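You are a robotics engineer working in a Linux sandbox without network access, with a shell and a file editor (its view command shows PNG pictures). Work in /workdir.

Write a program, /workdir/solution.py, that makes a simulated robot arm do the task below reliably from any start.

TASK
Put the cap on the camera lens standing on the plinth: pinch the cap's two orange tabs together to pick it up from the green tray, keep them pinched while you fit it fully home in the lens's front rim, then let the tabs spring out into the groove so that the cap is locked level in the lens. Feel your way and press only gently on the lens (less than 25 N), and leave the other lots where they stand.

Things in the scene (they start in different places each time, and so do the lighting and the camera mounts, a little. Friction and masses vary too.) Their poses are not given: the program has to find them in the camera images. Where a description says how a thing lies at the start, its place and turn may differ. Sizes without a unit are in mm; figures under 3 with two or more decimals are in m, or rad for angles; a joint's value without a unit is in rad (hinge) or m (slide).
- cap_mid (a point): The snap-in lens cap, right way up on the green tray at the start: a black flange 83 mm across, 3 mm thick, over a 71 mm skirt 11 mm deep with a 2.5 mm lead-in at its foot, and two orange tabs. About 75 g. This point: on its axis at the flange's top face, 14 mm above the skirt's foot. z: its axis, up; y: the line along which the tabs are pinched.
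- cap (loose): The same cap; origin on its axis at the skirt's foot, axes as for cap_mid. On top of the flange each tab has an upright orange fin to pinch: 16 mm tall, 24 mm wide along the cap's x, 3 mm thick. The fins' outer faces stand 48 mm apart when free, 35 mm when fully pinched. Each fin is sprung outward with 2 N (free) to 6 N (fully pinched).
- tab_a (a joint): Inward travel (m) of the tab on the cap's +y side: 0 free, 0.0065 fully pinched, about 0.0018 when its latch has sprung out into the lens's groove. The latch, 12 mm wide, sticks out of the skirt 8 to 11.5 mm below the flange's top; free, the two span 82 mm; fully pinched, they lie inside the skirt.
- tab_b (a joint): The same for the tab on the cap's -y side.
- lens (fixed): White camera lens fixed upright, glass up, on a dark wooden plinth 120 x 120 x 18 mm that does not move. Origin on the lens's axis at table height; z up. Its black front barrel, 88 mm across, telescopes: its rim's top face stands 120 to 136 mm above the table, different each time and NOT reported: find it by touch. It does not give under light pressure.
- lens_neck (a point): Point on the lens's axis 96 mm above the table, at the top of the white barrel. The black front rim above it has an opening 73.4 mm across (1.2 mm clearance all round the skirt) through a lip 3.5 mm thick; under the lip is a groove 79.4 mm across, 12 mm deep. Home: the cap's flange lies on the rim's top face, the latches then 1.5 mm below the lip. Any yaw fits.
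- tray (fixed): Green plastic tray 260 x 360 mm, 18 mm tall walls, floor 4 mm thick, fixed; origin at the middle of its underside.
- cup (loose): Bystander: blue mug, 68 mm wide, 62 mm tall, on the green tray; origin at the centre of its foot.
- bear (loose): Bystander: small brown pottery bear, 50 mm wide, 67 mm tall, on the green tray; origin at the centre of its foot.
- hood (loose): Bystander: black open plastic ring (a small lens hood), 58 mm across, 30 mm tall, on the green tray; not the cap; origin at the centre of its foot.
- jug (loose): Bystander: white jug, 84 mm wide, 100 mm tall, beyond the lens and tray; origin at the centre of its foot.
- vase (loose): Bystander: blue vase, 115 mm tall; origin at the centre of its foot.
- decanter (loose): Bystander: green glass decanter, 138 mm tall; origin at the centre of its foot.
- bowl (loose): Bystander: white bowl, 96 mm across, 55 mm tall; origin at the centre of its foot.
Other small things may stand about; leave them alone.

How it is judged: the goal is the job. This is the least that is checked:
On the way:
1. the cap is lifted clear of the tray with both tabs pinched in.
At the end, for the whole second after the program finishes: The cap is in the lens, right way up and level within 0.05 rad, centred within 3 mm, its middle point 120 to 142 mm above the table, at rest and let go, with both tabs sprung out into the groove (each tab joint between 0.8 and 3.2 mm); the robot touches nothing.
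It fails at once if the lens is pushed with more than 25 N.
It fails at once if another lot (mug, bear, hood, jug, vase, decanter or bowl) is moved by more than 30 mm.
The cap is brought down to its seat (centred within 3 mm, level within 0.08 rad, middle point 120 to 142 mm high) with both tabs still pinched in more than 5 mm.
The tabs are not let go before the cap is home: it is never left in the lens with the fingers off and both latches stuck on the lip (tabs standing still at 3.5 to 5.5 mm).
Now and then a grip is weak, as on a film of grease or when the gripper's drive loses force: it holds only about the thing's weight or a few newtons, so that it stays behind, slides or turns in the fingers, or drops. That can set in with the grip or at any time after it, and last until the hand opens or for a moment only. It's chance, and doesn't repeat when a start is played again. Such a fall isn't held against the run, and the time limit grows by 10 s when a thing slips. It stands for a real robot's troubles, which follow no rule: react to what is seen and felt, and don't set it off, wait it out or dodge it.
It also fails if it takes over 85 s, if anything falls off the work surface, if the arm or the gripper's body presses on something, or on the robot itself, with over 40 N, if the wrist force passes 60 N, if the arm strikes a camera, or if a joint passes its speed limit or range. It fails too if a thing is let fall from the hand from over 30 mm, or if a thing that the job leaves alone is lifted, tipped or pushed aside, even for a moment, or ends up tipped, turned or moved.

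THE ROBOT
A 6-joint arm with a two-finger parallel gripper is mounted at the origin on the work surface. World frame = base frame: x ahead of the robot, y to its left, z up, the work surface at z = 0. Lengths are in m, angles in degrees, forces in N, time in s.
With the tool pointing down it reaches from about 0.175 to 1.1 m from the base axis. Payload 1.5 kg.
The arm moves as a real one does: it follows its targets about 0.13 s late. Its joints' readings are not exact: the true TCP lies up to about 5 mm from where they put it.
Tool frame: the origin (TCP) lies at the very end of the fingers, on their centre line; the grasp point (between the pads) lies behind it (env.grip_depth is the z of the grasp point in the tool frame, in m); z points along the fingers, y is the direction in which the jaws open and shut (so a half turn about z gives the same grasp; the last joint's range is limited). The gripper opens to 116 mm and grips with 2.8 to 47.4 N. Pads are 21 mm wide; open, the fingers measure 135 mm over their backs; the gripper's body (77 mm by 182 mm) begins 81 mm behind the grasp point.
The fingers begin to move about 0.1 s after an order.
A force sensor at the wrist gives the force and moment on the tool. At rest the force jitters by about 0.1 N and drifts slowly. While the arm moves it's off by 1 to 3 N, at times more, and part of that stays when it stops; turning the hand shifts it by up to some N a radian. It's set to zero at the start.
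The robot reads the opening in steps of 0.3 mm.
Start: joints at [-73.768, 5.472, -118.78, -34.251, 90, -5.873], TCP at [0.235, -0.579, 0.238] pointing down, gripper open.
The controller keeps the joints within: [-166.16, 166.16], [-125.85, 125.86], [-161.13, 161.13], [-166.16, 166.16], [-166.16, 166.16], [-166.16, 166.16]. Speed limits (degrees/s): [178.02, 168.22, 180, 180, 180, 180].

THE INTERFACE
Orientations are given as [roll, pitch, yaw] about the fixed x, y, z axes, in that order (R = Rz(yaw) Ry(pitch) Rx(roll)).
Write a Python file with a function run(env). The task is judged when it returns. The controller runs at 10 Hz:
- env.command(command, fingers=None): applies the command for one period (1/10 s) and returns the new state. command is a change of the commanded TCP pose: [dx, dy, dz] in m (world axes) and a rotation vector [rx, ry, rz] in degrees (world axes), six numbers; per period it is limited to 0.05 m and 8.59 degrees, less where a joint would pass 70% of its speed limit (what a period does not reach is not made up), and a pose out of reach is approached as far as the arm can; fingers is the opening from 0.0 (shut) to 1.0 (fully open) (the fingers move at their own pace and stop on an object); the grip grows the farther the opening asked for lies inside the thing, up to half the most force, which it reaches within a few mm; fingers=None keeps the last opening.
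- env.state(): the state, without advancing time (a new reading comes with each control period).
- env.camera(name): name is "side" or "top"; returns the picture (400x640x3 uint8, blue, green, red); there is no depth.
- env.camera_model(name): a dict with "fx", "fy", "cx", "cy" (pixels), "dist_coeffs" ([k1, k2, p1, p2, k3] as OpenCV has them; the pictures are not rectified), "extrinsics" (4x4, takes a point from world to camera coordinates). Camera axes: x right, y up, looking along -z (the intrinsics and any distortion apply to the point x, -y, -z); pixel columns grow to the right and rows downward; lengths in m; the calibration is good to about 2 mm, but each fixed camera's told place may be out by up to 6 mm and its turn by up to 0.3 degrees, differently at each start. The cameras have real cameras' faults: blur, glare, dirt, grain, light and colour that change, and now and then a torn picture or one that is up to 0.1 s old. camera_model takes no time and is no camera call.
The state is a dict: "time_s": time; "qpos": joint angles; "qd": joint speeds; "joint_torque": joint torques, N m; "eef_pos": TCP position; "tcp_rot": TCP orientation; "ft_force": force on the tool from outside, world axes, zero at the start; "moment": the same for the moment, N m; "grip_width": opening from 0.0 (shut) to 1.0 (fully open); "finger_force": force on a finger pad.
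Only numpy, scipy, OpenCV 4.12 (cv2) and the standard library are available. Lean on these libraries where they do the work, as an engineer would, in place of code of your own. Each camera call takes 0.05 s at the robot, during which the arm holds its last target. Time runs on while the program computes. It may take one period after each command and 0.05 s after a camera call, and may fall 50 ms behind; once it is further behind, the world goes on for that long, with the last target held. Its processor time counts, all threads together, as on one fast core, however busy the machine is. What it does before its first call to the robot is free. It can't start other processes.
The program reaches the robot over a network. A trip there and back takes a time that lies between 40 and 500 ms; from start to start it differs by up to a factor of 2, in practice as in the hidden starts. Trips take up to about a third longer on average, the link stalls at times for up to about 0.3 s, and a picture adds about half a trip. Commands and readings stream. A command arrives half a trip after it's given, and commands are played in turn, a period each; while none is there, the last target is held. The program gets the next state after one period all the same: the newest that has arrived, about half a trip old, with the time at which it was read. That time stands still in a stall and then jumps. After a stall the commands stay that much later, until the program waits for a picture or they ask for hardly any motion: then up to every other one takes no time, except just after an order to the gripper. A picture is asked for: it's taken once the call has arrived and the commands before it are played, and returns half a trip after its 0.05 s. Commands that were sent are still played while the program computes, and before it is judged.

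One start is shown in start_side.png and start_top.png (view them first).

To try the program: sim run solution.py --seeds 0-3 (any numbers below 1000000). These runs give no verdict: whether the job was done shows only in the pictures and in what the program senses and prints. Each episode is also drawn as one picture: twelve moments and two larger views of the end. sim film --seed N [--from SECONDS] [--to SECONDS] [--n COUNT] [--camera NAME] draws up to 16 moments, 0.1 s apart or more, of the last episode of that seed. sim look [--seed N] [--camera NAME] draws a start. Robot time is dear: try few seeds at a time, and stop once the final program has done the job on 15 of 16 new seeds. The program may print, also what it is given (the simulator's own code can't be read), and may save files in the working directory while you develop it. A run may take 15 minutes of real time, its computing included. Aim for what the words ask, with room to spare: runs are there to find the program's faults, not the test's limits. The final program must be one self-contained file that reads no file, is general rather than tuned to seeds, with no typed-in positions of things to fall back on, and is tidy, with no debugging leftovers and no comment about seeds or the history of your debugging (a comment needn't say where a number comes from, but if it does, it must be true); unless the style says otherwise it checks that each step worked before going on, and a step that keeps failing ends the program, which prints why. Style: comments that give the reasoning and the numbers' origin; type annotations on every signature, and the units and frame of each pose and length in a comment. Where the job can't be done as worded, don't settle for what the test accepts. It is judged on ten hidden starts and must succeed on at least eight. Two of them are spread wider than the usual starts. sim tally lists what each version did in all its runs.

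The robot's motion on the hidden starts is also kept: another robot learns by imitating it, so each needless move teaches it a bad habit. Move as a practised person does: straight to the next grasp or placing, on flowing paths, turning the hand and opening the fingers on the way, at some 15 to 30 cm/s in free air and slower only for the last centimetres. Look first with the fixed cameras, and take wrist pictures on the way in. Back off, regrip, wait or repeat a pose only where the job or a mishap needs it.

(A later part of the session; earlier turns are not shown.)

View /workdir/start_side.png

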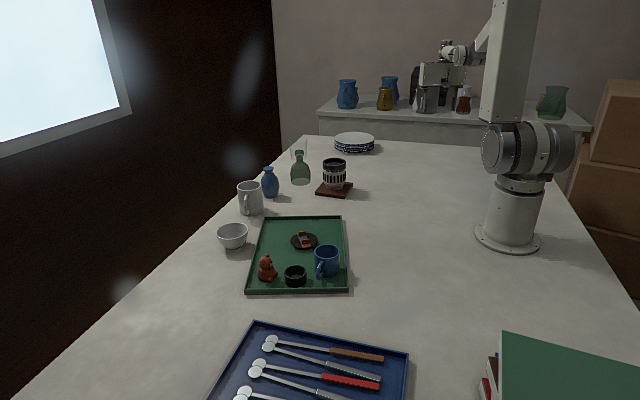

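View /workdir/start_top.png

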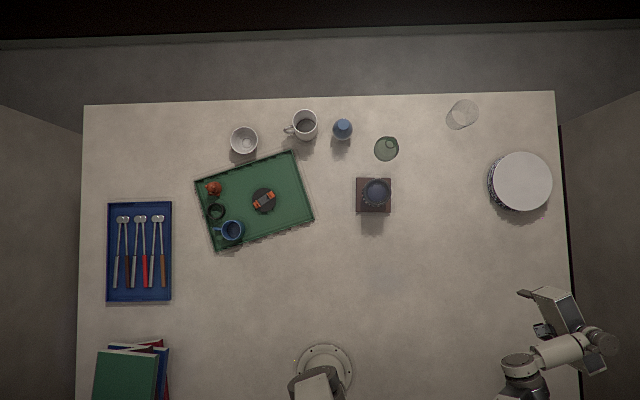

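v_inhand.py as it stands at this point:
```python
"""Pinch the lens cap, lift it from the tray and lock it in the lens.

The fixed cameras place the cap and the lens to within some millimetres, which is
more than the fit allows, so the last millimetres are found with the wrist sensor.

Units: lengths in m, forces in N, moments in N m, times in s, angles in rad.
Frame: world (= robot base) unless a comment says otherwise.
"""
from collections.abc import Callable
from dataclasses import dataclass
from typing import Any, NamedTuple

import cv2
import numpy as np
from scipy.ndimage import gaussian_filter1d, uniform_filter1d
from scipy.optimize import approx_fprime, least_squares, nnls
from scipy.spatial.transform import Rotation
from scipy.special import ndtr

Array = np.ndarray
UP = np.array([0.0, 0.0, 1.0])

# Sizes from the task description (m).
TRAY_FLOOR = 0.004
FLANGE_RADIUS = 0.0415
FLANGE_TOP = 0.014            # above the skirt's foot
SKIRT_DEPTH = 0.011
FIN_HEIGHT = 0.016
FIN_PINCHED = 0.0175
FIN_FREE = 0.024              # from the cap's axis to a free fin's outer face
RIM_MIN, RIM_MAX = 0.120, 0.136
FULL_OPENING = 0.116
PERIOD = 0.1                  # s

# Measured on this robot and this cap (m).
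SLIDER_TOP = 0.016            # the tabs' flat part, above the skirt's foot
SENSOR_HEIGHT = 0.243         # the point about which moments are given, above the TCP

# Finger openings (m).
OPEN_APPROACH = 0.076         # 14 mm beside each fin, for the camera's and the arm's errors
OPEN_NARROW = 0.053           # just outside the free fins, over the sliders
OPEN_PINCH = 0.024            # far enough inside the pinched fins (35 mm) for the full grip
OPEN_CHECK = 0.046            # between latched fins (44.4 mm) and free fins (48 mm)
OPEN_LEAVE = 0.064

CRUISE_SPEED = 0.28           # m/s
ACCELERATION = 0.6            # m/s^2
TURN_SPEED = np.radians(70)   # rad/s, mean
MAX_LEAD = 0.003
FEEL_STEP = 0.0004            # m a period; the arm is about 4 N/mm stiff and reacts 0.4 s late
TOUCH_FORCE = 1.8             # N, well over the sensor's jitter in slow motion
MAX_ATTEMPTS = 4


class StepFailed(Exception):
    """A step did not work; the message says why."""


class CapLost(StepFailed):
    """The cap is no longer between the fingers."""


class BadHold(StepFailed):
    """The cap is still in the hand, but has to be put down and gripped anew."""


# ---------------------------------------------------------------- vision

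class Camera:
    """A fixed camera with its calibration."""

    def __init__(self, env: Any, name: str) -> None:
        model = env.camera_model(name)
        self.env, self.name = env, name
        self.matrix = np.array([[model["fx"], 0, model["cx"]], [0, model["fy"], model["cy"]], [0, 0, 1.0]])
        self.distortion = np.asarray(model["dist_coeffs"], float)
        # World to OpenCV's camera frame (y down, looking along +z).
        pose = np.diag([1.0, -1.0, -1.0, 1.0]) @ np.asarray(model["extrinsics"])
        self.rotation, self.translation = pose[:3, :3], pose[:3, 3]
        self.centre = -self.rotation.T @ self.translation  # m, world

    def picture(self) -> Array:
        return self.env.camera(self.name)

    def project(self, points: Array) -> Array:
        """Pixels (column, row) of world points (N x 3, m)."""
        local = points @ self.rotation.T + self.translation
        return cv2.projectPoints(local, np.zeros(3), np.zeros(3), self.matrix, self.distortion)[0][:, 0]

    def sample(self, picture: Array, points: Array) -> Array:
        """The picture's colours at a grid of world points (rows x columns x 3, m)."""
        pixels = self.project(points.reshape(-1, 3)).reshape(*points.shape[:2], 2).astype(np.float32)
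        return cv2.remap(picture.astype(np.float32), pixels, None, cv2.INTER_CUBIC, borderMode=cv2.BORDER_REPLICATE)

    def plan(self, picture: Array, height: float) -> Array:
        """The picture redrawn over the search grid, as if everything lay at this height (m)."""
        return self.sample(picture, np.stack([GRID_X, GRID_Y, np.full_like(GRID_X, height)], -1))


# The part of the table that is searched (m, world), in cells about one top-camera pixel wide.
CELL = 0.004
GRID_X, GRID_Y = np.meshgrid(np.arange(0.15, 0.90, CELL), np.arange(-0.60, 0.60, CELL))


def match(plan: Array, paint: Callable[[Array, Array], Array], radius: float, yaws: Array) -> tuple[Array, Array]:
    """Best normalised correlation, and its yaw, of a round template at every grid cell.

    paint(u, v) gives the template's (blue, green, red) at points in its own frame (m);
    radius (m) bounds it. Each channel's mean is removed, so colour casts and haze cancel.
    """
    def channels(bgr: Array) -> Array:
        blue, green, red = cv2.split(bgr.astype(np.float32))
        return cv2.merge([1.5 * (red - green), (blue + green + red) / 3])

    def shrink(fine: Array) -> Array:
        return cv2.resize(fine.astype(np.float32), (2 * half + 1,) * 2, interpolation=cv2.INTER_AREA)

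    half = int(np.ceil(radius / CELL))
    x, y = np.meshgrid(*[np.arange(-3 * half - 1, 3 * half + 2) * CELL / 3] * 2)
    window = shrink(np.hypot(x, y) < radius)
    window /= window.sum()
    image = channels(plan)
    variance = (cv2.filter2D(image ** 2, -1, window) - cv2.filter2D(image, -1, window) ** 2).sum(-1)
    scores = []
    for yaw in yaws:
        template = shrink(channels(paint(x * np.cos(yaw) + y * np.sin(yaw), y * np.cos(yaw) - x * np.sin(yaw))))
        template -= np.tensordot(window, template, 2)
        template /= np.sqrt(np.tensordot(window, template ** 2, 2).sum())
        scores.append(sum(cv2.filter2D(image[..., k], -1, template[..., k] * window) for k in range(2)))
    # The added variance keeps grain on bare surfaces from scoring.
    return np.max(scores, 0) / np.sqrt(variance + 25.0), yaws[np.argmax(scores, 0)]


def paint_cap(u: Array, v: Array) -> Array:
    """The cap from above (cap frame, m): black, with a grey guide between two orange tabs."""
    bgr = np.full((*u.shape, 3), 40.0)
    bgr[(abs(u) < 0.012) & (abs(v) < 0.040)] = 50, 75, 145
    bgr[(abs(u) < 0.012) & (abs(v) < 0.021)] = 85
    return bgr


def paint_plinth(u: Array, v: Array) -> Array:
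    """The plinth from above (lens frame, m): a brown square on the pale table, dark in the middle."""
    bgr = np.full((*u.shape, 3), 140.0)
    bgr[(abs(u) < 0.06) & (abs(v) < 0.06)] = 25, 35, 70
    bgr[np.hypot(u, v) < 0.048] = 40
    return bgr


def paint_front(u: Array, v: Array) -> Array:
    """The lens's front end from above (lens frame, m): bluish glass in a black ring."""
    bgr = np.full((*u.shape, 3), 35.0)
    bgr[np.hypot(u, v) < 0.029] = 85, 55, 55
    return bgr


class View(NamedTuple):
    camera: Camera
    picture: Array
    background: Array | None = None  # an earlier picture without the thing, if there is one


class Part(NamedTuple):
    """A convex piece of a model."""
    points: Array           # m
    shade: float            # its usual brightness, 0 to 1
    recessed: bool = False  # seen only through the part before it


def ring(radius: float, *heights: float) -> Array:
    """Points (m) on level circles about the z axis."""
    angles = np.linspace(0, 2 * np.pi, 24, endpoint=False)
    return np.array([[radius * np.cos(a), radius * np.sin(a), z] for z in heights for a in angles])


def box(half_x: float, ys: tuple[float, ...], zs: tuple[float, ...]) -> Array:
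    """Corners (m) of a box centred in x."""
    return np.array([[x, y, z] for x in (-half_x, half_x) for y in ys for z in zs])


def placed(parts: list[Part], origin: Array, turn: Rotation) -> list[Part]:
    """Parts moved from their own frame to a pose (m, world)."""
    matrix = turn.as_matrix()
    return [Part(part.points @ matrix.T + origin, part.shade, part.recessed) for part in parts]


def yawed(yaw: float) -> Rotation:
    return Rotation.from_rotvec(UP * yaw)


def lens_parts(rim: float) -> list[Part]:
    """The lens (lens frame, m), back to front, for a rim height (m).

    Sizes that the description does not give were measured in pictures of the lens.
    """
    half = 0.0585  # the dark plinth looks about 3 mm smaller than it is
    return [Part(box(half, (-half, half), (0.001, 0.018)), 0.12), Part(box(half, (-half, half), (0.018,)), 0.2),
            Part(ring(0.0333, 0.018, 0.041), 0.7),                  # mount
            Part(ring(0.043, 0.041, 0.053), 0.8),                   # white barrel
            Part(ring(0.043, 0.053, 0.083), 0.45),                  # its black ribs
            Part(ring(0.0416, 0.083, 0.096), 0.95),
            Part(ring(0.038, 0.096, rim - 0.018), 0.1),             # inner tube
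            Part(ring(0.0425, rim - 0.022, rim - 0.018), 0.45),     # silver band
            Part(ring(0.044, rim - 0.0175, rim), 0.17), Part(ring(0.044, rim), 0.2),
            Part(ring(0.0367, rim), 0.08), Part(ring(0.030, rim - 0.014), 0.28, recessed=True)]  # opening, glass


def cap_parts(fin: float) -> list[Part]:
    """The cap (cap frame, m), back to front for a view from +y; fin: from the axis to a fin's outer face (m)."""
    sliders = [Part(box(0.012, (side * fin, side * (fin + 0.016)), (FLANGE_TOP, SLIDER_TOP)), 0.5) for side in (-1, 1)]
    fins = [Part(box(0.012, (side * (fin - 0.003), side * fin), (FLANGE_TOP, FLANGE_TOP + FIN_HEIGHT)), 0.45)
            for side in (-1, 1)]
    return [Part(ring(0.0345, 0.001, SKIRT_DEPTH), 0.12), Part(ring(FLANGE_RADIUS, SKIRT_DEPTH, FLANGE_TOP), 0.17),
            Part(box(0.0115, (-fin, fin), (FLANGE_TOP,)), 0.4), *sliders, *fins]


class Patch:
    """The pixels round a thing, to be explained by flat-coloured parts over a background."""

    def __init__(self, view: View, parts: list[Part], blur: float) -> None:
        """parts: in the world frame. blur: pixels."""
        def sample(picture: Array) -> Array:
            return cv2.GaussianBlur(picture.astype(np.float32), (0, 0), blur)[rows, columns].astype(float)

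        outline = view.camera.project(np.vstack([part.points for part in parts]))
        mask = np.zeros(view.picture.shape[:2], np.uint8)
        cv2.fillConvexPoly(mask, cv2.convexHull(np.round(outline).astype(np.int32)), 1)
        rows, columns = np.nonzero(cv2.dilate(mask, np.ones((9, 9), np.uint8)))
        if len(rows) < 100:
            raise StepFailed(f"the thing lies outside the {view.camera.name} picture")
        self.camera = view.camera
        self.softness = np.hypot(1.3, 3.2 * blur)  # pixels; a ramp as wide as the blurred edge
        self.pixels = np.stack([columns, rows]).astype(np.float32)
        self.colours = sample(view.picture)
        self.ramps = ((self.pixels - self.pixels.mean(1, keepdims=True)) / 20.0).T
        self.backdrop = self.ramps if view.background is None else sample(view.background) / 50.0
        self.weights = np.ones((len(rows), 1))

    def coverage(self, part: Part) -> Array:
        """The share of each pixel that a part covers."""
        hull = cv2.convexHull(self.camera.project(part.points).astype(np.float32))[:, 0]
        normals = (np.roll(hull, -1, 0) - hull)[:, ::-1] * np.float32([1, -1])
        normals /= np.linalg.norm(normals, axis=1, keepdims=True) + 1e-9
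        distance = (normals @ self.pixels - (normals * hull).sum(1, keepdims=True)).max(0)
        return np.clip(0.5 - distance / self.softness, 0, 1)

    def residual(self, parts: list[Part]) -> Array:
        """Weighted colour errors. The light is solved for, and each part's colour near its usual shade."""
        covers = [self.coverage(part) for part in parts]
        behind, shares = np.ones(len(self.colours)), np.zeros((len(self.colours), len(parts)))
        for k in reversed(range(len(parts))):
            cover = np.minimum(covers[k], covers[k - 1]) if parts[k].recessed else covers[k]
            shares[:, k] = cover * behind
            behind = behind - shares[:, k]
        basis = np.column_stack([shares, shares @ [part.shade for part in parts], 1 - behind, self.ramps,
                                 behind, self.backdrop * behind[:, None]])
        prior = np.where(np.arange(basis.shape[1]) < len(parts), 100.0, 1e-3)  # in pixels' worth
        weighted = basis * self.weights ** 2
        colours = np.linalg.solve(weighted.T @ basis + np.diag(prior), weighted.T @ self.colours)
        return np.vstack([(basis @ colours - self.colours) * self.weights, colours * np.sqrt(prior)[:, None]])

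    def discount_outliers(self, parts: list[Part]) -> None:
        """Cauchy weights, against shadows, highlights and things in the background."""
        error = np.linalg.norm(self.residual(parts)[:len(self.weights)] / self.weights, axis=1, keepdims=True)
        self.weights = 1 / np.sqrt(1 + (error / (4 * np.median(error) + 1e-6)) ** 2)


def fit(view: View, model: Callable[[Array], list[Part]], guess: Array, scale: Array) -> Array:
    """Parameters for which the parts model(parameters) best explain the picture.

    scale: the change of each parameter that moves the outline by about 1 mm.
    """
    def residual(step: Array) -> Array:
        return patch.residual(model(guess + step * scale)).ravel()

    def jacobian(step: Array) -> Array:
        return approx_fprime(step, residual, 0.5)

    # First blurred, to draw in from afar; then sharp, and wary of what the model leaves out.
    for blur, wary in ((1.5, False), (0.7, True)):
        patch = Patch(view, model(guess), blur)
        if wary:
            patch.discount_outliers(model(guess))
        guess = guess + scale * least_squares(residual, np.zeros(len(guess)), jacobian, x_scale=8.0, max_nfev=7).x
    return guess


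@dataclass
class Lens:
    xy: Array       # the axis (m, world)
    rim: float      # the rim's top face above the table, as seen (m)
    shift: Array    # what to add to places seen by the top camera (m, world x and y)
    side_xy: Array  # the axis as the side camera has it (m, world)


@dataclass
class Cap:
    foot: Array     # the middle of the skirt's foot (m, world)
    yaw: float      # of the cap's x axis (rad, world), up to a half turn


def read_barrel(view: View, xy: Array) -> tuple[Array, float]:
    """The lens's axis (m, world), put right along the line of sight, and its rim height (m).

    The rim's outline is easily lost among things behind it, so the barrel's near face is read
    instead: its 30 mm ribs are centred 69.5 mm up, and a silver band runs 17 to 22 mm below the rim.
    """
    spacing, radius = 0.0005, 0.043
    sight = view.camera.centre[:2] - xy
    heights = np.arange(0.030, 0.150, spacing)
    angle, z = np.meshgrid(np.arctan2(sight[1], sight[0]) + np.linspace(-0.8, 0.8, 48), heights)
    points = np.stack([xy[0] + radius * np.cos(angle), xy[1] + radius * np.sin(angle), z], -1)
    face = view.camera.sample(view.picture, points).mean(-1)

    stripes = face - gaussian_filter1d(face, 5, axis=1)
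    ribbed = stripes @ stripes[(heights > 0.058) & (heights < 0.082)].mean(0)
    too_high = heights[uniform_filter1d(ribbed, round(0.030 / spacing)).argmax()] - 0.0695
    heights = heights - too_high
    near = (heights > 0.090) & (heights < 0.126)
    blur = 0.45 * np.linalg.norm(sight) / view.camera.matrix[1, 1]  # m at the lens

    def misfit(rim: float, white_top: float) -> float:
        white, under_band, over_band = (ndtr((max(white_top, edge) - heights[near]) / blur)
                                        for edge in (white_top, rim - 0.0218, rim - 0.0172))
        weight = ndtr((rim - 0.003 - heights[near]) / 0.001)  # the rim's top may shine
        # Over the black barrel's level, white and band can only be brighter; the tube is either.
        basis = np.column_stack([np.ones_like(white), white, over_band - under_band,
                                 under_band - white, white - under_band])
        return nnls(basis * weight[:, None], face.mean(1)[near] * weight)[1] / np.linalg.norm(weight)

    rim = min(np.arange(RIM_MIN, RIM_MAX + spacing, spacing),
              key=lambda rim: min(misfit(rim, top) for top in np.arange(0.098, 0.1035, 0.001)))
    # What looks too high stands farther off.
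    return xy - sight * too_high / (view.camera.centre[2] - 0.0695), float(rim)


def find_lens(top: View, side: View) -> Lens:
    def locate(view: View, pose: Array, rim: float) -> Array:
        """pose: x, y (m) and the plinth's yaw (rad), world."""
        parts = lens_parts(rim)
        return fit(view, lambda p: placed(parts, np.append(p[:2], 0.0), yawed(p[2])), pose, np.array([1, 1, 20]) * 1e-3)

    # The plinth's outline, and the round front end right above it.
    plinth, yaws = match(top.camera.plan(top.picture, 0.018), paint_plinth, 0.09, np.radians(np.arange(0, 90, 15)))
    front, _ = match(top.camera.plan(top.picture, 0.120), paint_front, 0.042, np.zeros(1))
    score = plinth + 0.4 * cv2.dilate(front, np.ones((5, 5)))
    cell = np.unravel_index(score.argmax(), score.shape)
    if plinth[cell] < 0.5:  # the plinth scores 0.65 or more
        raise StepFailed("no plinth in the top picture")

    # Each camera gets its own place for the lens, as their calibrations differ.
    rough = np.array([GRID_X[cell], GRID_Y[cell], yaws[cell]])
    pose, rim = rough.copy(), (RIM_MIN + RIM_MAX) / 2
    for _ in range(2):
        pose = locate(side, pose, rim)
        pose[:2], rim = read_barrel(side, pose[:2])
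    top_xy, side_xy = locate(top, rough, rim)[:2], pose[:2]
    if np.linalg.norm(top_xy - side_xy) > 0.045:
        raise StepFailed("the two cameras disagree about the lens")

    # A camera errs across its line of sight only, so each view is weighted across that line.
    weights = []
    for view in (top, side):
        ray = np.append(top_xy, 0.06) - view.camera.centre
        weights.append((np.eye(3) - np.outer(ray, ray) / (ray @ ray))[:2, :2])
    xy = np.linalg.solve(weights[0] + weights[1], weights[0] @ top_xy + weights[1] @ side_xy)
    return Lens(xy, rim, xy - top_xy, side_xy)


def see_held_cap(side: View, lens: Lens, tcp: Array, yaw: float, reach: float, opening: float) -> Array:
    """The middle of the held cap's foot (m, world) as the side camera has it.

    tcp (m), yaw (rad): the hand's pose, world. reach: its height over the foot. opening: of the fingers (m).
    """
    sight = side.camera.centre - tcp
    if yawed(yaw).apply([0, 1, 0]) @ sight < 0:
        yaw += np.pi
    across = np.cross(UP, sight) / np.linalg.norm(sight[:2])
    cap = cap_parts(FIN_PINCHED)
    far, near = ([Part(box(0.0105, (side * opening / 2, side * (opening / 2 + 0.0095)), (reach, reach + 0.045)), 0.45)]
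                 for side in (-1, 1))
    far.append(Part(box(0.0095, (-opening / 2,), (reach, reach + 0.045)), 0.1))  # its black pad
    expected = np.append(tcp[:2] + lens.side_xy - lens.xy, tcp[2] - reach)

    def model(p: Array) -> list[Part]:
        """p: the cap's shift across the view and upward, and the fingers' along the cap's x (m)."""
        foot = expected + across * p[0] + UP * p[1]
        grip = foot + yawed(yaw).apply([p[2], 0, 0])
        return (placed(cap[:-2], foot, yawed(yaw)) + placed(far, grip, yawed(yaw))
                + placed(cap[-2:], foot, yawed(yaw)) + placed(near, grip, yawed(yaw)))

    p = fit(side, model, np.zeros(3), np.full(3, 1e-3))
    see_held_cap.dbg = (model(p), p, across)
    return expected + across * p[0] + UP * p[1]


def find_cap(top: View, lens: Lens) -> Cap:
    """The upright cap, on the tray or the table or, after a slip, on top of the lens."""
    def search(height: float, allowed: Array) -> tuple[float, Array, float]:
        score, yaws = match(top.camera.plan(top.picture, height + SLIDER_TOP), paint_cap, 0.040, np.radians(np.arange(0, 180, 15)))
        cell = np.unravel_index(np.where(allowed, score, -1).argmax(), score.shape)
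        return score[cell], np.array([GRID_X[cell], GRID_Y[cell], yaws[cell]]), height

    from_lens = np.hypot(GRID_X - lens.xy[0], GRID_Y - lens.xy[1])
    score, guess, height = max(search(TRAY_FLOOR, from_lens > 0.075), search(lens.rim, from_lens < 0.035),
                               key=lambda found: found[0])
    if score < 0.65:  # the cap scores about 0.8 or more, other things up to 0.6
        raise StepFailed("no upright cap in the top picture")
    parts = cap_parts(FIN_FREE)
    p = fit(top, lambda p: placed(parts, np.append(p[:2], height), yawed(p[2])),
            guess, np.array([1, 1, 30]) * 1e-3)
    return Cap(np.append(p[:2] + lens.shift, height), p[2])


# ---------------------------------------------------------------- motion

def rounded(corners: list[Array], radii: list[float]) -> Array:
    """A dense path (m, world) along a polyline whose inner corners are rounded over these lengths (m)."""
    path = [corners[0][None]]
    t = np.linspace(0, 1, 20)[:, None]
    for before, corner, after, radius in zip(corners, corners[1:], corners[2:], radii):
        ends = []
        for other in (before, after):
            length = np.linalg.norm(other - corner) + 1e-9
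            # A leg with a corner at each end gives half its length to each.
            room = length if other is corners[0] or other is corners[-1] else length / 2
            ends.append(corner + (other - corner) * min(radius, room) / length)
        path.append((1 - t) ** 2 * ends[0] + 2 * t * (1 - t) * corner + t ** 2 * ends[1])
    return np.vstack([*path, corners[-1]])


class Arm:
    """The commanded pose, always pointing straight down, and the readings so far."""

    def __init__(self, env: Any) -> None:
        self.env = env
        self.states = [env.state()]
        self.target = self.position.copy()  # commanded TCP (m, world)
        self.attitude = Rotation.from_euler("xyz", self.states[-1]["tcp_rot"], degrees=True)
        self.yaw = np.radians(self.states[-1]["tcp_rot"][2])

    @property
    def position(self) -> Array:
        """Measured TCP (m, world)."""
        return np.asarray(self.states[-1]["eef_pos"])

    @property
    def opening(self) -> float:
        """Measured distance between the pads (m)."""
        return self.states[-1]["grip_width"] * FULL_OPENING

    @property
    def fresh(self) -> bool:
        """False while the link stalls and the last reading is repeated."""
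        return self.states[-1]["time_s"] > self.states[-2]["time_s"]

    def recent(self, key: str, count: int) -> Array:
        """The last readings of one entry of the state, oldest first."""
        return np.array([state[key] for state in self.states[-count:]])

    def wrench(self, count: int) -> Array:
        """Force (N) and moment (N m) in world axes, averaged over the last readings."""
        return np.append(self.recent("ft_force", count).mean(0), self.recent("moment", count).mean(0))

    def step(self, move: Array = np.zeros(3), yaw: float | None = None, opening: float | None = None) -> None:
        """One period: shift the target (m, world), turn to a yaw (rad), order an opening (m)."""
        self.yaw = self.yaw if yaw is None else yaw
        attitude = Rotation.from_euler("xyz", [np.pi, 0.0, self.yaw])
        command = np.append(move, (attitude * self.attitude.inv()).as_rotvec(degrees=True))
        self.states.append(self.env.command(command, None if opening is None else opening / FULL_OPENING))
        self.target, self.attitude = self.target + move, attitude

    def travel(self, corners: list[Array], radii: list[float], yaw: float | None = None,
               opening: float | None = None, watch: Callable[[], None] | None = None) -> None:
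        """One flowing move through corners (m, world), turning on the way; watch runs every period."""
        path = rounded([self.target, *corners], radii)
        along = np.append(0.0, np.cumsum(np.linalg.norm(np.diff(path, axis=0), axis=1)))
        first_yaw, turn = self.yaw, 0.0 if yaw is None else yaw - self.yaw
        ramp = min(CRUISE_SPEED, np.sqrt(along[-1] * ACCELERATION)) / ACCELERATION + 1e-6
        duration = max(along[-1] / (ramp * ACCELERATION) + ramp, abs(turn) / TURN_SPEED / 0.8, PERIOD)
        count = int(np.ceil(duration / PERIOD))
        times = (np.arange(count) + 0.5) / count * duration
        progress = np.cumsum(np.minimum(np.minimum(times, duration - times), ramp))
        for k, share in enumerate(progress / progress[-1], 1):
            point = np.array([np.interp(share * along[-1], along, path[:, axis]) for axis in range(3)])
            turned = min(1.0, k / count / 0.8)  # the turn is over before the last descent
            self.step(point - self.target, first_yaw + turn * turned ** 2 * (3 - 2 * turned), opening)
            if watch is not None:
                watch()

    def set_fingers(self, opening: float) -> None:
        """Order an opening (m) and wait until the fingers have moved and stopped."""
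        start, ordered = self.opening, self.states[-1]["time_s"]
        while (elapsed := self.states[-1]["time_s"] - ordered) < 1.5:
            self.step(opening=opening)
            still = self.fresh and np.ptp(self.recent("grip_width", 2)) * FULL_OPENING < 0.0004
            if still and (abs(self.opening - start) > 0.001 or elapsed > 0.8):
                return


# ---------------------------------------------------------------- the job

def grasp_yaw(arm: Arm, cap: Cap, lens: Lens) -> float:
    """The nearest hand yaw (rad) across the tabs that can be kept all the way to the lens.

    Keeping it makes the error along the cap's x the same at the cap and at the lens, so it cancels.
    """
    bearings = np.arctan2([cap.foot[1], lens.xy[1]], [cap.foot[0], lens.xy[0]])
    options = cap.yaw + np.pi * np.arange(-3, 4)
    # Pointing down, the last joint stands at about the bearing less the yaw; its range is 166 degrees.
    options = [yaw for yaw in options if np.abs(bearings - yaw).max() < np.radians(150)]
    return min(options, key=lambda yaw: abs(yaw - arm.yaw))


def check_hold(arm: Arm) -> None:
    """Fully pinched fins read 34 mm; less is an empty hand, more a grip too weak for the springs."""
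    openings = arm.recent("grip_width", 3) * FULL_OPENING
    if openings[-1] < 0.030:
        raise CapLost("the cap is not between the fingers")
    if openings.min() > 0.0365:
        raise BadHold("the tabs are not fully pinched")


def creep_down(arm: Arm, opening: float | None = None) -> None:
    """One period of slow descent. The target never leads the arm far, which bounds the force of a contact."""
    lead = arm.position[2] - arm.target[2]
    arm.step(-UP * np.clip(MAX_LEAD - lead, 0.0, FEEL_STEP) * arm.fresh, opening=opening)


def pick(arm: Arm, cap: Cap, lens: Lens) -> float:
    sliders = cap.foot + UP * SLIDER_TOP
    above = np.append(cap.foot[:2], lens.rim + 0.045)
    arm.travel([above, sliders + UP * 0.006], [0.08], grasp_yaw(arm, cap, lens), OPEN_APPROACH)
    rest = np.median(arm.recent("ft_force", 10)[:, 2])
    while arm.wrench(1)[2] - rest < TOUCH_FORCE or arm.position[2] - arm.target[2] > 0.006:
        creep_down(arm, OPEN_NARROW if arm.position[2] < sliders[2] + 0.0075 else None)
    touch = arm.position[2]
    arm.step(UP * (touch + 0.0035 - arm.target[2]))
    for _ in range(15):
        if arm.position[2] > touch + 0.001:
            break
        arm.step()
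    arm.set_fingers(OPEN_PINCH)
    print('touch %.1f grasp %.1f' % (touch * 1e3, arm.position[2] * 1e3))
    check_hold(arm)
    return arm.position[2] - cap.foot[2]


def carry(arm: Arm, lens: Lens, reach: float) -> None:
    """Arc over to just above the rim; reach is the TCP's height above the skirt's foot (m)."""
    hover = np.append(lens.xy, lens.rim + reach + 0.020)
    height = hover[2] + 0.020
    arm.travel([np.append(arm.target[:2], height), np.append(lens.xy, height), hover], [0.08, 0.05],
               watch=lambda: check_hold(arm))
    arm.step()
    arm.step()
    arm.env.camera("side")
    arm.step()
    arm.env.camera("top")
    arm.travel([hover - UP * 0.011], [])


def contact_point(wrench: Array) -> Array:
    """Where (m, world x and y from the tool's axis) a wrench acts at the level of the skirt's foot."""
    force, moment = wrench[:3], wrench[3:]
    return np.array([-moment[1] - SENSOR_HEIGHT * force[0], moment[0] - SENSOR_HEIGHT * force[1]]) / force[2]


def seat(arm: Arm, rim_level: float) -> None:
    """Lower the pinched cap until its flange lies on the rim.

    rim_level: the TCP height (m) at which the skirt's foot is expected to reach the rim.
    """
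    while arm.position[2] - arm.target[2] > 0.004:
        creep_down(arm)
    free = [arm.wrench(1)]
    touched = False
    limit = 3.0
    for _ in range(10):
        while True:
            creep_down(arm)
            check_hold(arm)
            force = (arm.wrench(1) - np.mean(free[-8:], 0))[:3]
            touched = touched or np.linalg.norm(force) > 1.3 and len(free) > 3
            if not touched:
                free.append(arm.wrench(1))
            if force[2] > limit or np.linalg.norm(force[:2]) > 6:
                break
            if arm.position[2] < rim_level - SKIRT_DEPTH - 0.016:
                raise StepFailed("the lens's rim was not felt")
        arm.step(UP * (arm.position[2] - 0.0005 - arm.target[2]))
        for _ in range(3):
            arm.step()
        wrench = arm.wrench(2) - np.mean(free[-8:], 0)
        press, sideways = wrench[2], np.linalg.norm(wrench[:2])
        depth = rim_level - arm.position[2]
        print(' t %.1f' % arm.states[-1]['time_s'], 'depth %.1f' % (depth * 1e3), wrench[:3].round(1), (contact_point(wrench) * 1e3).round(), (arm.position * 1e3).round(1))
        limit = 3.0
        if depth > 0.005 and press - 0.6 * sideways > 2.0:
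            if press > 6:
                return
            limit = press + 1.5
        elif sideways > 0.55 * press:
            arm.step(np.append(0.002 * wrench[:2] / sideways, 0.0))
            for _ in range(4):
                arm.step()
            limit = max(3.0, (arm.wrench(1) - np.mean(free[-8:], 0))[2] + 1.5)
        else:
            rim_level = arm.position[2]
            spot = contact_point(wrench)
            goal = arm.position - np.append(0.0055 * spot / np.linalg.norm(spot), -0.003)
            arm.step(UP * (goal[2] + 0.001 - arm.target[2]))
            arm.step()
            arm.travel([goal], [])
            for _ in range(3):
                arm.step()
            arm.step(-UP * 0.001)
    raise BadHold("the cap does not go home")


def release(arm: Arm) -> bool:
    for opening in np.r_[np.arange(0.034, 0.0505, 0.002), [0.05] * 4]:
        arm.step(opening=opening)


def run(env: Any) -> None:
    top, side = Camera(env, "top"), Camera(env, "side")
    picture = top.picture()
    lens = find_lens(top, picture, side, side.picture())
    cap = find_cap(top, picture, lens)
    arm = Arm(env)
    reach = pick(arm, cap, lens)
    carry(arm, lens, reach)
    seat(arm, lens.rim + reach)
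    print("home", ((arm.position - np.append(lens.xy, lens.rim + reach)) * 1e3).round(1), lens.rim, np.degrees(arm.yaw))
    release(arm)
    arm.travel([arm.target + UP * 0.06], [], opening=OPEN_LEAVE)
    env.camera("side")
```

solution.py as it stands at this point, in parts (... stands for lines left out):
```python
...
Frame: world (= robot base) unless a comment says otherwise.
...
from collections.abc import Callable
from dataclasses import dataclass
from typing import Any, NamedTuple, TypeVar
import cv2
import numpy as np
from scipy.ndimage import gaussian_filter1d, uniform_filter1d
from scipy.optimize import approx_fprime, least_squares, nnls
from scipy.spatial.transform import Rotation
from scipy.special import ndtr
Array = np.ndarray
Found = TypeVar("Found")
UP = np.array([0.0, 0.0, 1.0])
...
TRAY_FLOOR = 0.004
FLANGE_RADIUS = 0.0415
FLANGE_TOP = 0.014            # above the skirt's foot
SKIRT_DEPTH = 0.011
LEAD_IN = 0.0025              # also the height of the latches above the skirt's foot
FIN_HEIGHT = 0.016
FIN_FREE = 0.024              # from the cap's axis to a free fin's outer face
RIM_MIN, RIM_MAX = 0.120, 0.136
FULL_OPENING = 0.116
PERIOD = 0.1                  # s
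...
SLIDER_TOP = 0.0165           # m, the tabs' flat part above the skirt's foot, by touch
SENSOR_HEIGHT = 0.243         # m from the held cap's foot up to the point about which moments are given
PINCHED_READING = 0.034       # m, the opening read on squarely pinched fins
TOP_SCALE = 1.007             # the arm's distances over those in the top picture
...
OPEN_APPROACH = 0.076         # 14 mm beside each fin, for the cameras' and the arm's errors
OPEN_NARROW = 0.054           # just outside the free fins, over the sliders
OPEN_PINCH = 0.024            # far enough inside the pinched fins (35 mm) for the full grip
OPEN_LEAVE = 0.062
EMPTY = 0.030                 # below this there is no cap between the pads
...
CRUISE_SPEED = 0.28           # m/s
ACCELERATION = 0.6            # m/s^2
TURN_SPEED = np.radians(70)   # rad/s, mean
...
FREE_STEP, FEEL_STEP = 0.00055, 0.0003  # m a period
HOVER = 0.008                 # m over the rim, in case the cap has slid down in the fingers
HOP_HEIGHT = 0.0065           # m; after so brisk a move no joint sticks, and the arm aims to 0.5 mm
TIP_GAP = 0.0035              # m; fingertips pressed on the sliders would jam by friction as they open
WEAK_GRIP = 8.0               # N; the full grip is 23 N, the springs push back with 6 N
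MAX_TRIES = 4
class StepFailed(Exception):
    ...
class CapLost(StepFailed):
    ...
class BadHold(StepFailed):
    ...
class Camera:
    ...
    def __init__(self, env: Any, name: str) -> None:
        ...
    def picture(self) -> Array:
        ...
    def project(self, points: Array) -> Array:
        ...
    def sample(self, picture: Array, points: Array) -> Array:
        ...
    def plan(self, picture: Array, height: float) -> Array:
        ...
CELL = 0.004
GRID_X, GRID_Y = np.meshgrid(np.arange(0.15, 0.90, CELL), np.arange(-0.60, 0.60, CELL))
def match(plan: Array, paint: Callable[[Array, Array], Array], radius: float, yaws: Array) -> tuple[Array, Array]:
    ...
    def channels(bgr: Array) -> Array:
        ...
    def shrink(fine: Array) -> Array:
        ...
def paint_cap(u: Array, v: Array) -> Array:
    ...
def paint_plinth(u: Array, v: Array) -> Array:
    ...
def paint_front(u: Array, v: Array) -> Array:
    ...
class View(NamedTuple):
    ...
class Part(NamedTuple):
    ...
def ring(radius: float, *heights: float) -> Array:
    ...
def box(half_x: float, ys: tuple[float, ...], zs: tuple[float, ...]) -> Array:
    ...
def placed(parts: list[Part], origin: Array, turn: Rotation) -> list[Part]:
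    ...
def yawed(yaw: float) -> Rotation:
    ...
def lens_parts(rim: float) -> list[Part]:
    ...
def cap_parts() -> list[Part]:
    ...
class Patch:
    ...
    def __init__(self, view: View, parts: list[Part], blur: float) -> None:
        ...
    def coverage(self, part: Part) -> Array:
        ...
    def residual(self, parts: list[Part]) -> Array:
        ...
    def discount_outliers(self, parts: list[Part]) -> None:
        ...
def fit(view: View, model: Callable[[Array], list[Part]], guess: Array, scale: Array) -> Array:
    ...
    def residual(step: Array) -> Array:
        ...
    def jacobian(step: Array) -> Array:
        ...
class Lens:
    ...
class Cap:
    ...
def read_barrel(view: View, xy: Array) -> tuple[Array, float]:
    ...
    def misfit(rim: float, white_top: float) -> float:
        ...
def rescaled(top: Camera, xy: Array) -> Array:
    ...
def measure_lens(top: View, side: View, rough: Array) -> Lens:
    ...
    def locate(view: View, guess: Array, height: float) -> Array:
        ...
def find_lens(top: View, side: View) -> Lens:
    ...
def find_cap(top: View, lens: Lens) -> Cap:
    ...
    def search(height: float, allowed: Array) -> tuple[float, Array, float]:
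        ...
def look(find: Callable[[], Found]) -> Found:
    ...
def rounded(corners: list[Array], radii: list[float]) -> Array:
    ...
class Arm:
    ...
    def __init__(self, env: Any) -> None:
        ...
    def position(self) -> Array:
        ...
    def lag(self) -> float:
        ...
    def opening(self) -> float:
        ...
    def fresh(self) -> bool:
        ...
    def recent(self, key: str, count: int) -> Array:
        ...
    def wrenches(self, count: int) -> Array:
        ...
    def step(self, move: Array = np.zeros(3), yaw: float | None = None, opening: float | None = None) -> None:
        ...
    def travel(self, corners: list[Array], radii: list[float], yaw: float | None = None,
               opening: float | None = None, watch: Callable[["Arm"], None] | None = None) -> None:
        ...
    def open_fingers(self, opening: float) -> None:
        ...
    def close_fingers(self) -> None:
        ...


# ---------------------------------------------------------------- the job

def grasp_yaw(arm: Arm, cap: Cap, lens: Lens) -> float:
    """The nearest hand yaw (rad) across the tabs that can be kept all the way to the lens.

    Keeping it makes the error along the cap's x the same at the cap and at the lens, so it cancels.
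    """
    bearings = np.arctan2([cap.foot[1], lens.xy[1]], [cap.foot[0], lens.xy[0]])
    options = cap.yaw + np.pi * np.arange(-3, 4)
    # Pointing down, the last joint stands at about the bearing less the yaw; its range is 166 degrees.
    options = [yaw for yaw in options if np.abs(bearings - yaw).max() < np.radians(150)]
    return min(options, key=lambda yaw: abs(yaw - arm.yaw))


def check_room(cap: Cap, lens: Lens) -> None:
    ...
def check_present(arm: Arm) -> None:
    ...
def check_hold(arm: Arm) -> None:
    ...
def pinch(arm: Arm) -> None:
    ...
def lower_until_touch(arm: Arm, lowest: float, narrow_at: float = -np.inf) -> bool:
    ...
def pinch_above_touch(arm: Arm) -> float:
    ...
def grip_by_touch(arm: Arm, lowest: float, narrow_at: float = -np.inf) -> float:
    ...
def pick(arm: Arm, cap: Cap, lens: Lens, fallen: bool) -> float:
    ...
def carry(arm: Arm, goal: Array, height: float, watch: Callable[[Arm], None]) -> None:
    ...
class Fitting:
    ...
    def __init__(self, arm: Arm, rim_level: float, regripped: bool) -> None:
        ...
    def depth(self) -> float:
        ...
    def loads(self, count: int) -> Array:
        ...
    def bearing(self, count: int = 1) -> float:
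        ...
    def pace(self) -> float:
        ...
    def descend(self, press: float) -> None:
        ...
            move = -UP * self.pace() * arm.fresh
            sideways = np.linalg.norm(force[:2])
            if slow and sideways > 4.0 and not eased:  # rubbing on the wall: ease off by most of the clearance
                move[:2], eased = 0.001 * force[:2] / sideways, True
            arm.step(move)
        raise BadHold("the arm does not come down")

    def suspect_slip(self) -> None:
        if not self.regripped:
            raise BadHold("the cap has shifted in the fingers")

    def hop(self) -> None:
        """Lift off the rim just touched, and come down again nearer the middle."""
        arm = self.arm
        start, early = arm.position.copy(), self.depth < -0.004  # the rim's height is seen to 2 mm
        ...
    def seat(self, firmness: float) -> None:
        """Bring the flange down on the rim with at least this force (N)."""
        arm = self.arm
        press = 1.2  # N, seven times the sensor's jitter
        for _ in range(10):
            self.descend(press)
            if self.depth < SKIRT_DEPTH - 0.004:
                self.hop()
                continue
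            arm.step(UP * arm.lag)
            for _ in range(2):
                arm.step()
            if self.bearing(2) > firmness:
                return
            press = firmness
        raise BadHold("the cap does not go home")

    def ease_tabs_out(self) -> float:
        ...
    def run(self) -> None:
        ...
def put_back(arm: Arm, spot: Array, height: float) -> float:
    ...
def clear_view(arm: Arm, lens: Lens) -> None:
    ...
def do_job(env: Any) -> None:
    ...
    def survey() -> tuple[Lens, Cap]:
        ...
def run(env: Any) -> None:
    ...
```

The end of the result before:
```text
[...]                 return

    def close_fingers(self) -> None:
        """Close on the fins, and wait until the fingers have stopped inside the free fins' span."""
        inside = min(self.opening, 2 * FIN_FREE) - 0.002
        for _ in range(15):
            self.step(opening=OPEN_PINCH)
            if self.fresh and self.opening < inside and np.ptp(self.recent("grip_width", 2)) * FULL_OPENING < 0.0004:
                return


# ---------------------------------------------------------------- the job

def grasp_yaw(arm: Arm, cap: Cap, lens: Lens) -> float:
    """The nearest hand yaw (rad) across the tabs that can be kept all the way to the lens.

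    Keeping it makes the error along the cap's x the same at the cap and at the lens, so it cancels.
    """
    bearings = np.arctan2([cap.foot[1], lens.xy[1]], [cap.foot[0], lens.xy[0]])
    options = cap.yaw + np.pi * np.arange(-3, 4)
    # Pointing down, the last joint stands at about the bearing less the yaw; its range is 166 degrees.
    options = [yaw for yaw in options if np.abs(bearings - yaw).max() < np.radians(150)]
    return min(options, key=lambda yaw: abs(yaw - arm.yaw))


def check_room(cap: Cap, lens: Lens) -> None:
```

```bash
cd /workdir; python3 - <<'E'
s=open('solution.py').read()
s=s.replace('''    options = [yaw for yaw in options if np.abs(bearings - yaw).max() < np.radians(150)]
''','''    options = [yaw for yaw in options if np.abs(bearings - yaw).max() < np.radians(158)]
    if not options:
        raise StepFailed("no turn of the hand suits both the cap and the lens")
''').replace("# N, seven times the sensor's jitter","# N, well over the sensor's jitter").replace("at the cap and at the lens, so it cancels.","at the cap and at the lens, so most of it cancels.")
s=s.replace('''    def suspect_slip(self) -> None:
''','''    def suspect_slip(self) -> None:
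        """A contact at an odd height: a cap that has slid or turned in the fingers would not latch level."""
''')
open('solution.py','w').write(s)
E
awk 'length>120' solution.py; sim run solution.py --seeds 5000-5015 | sed 's/peaks (.*limit)://' | grep -v printed: | tee final.log | grep -v drawn
cat > mont.py <<'E'
import re,cv2,numpy as np
fs=re.findall(r'seed (\d+) drawn, picture: (\S+)',open('final.log').read()); o=[]
for s,f in fs:
    im=cv2.imread(f); a=im[-450:,600:][60:330,200:420]; a=cv2.resize(a,None,fx=2,fy=2,interpolation=cv2.INTER_CUBIC); cv2.putText(a,s,(5,25),0,.8,(0,255,255),2); o.append(a)
for k in range(0,len(o),8): cv2.imwrite(f'pics/end{k}.png',np.vstack([np.hstack(o[k:k+4]),np.hstack(o[k+4:k+8])]))
E
python3 mont.py
```

View /workdir/pics/end0.png

View /workdir/pics/end8.png

```text
seed 5000: ran (18.69 s, 0.67 s of it while the program computed)
   {'wrist_N': 6.61, 'joint_speed': 0.24}
    the cap is locked in the lens
seed 5001: ran (17.94 s, 0.68 s of it while the program computed)
   {'wrist_N': 10.69, 'joint_speed': 0.33}
    the cap is locked in the lens
seed 5002: ran (19.29 s, 0.68 s of it while the program computed)
   {'wrist_N': 13.61, 'joint_speed': 0.32}
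    the cap is locked in the lens
seed 5003: ran (20.32 s, 0.62 s of it while the program computed)
   {'wrist_N': 10.06, 'joint_speed': 0.26}
    the cap is locked in the lens
seed 5004: ran (16.28 s, 0.72 s of it while the program computed)
   {'wrist_N': 8.91, 'joint_speed': 0.49}
    the cap is locked in the lens
seed 5005: ran (18.73 s, 0.68 s of it while the program computed)
   {'wrist_N': 7.33, 'joint_speed': 0.34}
    the cap is locked in the lens
seed 5006: ran (25.15 s, 0.69 s of it while the program computed)
   {'wrist_N': 7.47, 'joint_speed': 0.3}
    the cap is locked in the lens
seed 5007: ran (22.62 s, 0.64 s of it while the program computed)
   {'wrist_N': 11.81, 'joint_speed': 0.28}
    the cap is locked in the lens
seed 5008: ran (19.47 s, 0.6 s of it while the program computed)
   {'wrist_N': 7.86, 'joint_speed': 0.28}
    the cap is locked in the lens
seed 5009: ran (19.27 s, 0.65 s of it while the program computed)
   {'wrist_N': 7.85, 'joint_speed': 0.23}
    the cap is locked in the lens
seed 5010: ran (18.84 s, 0.69 s of it while the program computed)
   {'wrist_N': 7.7, 'joint_speed': 0.26}
    the cap is locked in the lens
seed 5011: ran (19.72 s, 0.62 s of it while the program computed)
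   {'wrist_N': 6.61, 'joint_speed': 0.19}
    the cap is locked in the lens
seed 5012: ran (22.39 s, 0.6 s of it while the program computed)
   {'wrist_N': 8.21, 'joint_speed': 0.21}
    the cap is locked in the lens
seed 5013: ran (19.38 s, 0.6 s of it while the program computed)
   {'wrist_N': 6.65, 'joint_speed': 0.26}
    the cap is locked in the lens
seed 5014: ran (20.03 s, 0.58 s of it while the program computed)
   {'wrist_N': 18.12, 'joint_speed': 0.19}
    the cap is locked in the lens
seed 5015: ran (19.1 s, 0.71 s of it while the program computed)
   {'wrist_N': 6.63, 'joint_speed': 0.18}
    the cap is locked in the lens
16 run
```

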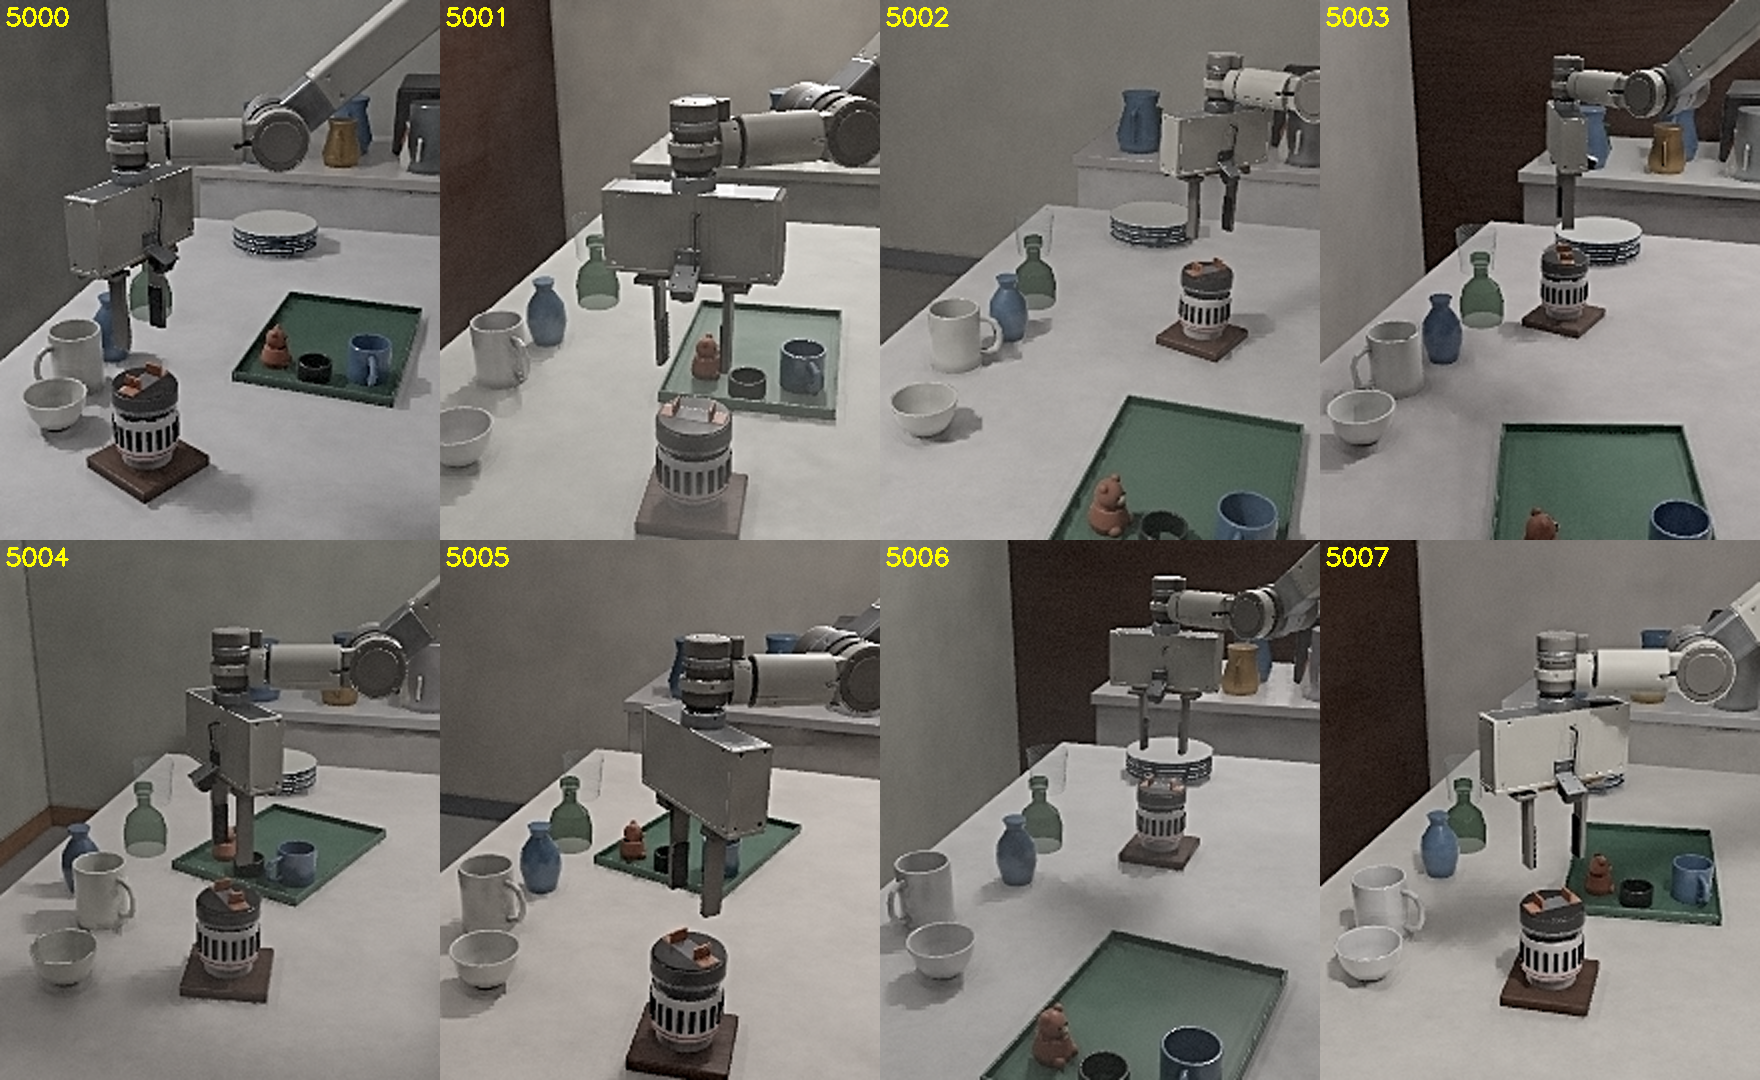

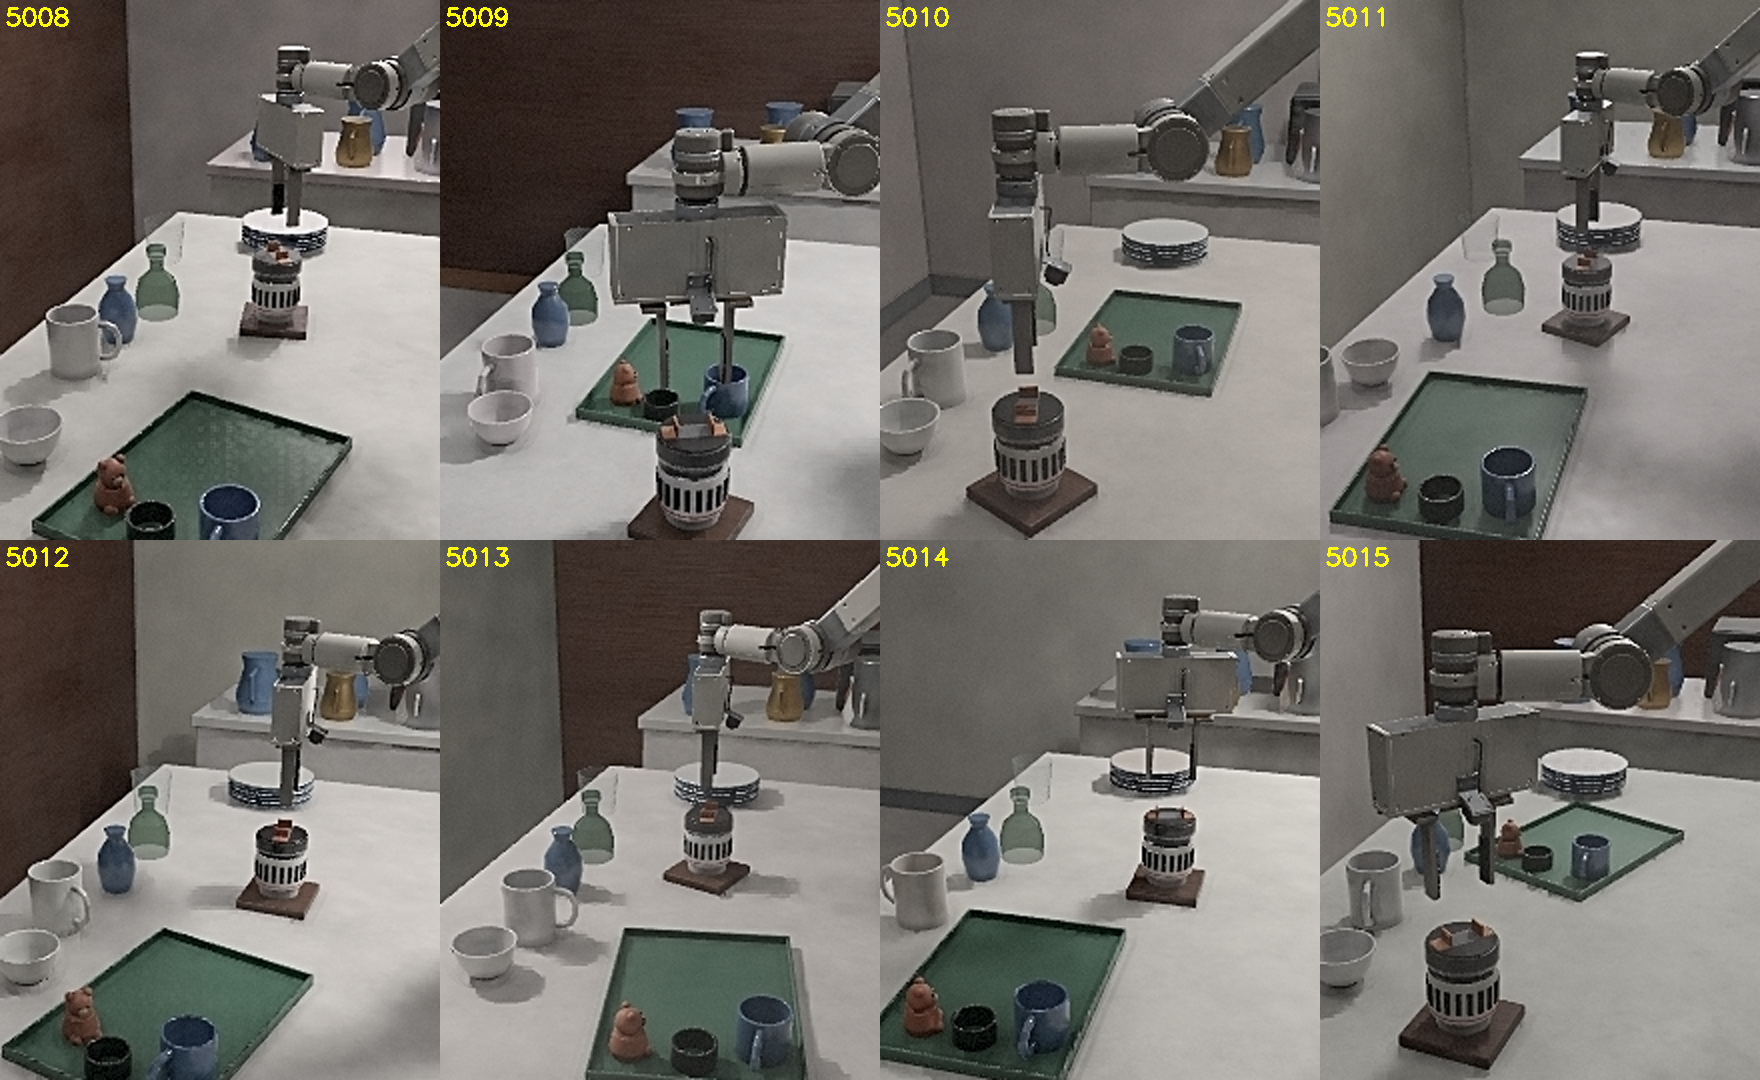

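```bash
cd /workdir && python -m py_compile solution.py && wc -l solution.py && ls -l solution.py && sim tally | tail -60
```

```text
847 solution.py
-rw-r--r-- 1 agent agent 41021 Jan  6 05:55 solution.py
versions 1-2: 26 runs
version 3, exp1.py: 1 runs, on seeds 1; peak wrist force 10 N, highest fall 0 mm, largest shift of a thing to be left alone 0 mm
version 4, dev.py: 3 runs, on seeds 0-2; peak wrist force 61 N, highest fall 0 mm, largest shift of a thing to be left alone 0 mm
version 5, dev.py: 1 runs, on seeds 3; peak wrist force 1 N, highest fall 0 mm, largest shift of a thing to be left alone 0 mm
version 6, dev.py: 1 runs, on seeds 2; peak wrist force 52 N, highest fall 0 mm, largest shift of a thing to be left alone 0 mm
version 7, dev.py: 4 runs, on seeds 2-5; peak wrist force 20 N, highest fall 0 mm, largest shift of a thing to be left alone 0 mm
version 8, dev.py: 6 runs, on seeds 4-9; peak wrist force 27 N, highest fall 0 mm, largest shift of a thing to be left alone 0 mm
version 9, dev.py: 1 runs, on seeds 7; peak wrist force 1 N, highest fall 0 mm, largest shift of a thing to be left alone 0 mm
version 10, dev.py: 8 runs, on seeds 10-17; peak wrist force 10 N, highest fall 0 mm, largest shift of a thing to be left alone 0 mm
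version 11, probe.py: 40 runs, on seeds 100-139; peak wrist force 0 N, highest fall 0 mm, largest shift of a thing to be left alone 0 mm
version 12, dev.py: 6 runs, on seeds 20-25; peak wrist force 14 N, highest fall 106 mm, largest shift of a thing to be left alone 0 mm
version 13, dev.py: 6 runs, on seeds 30-35; peak wrist force 13 N, highest fall 0 mm, largest shift of a thing to be left alone 0 mm
version 14, solution.py as it stands: 16 runs, on seeds 5000-5015; peak wrist force 18 N, highest fall 0 mm, largest shift of a thing to be left alone 0 mm
```

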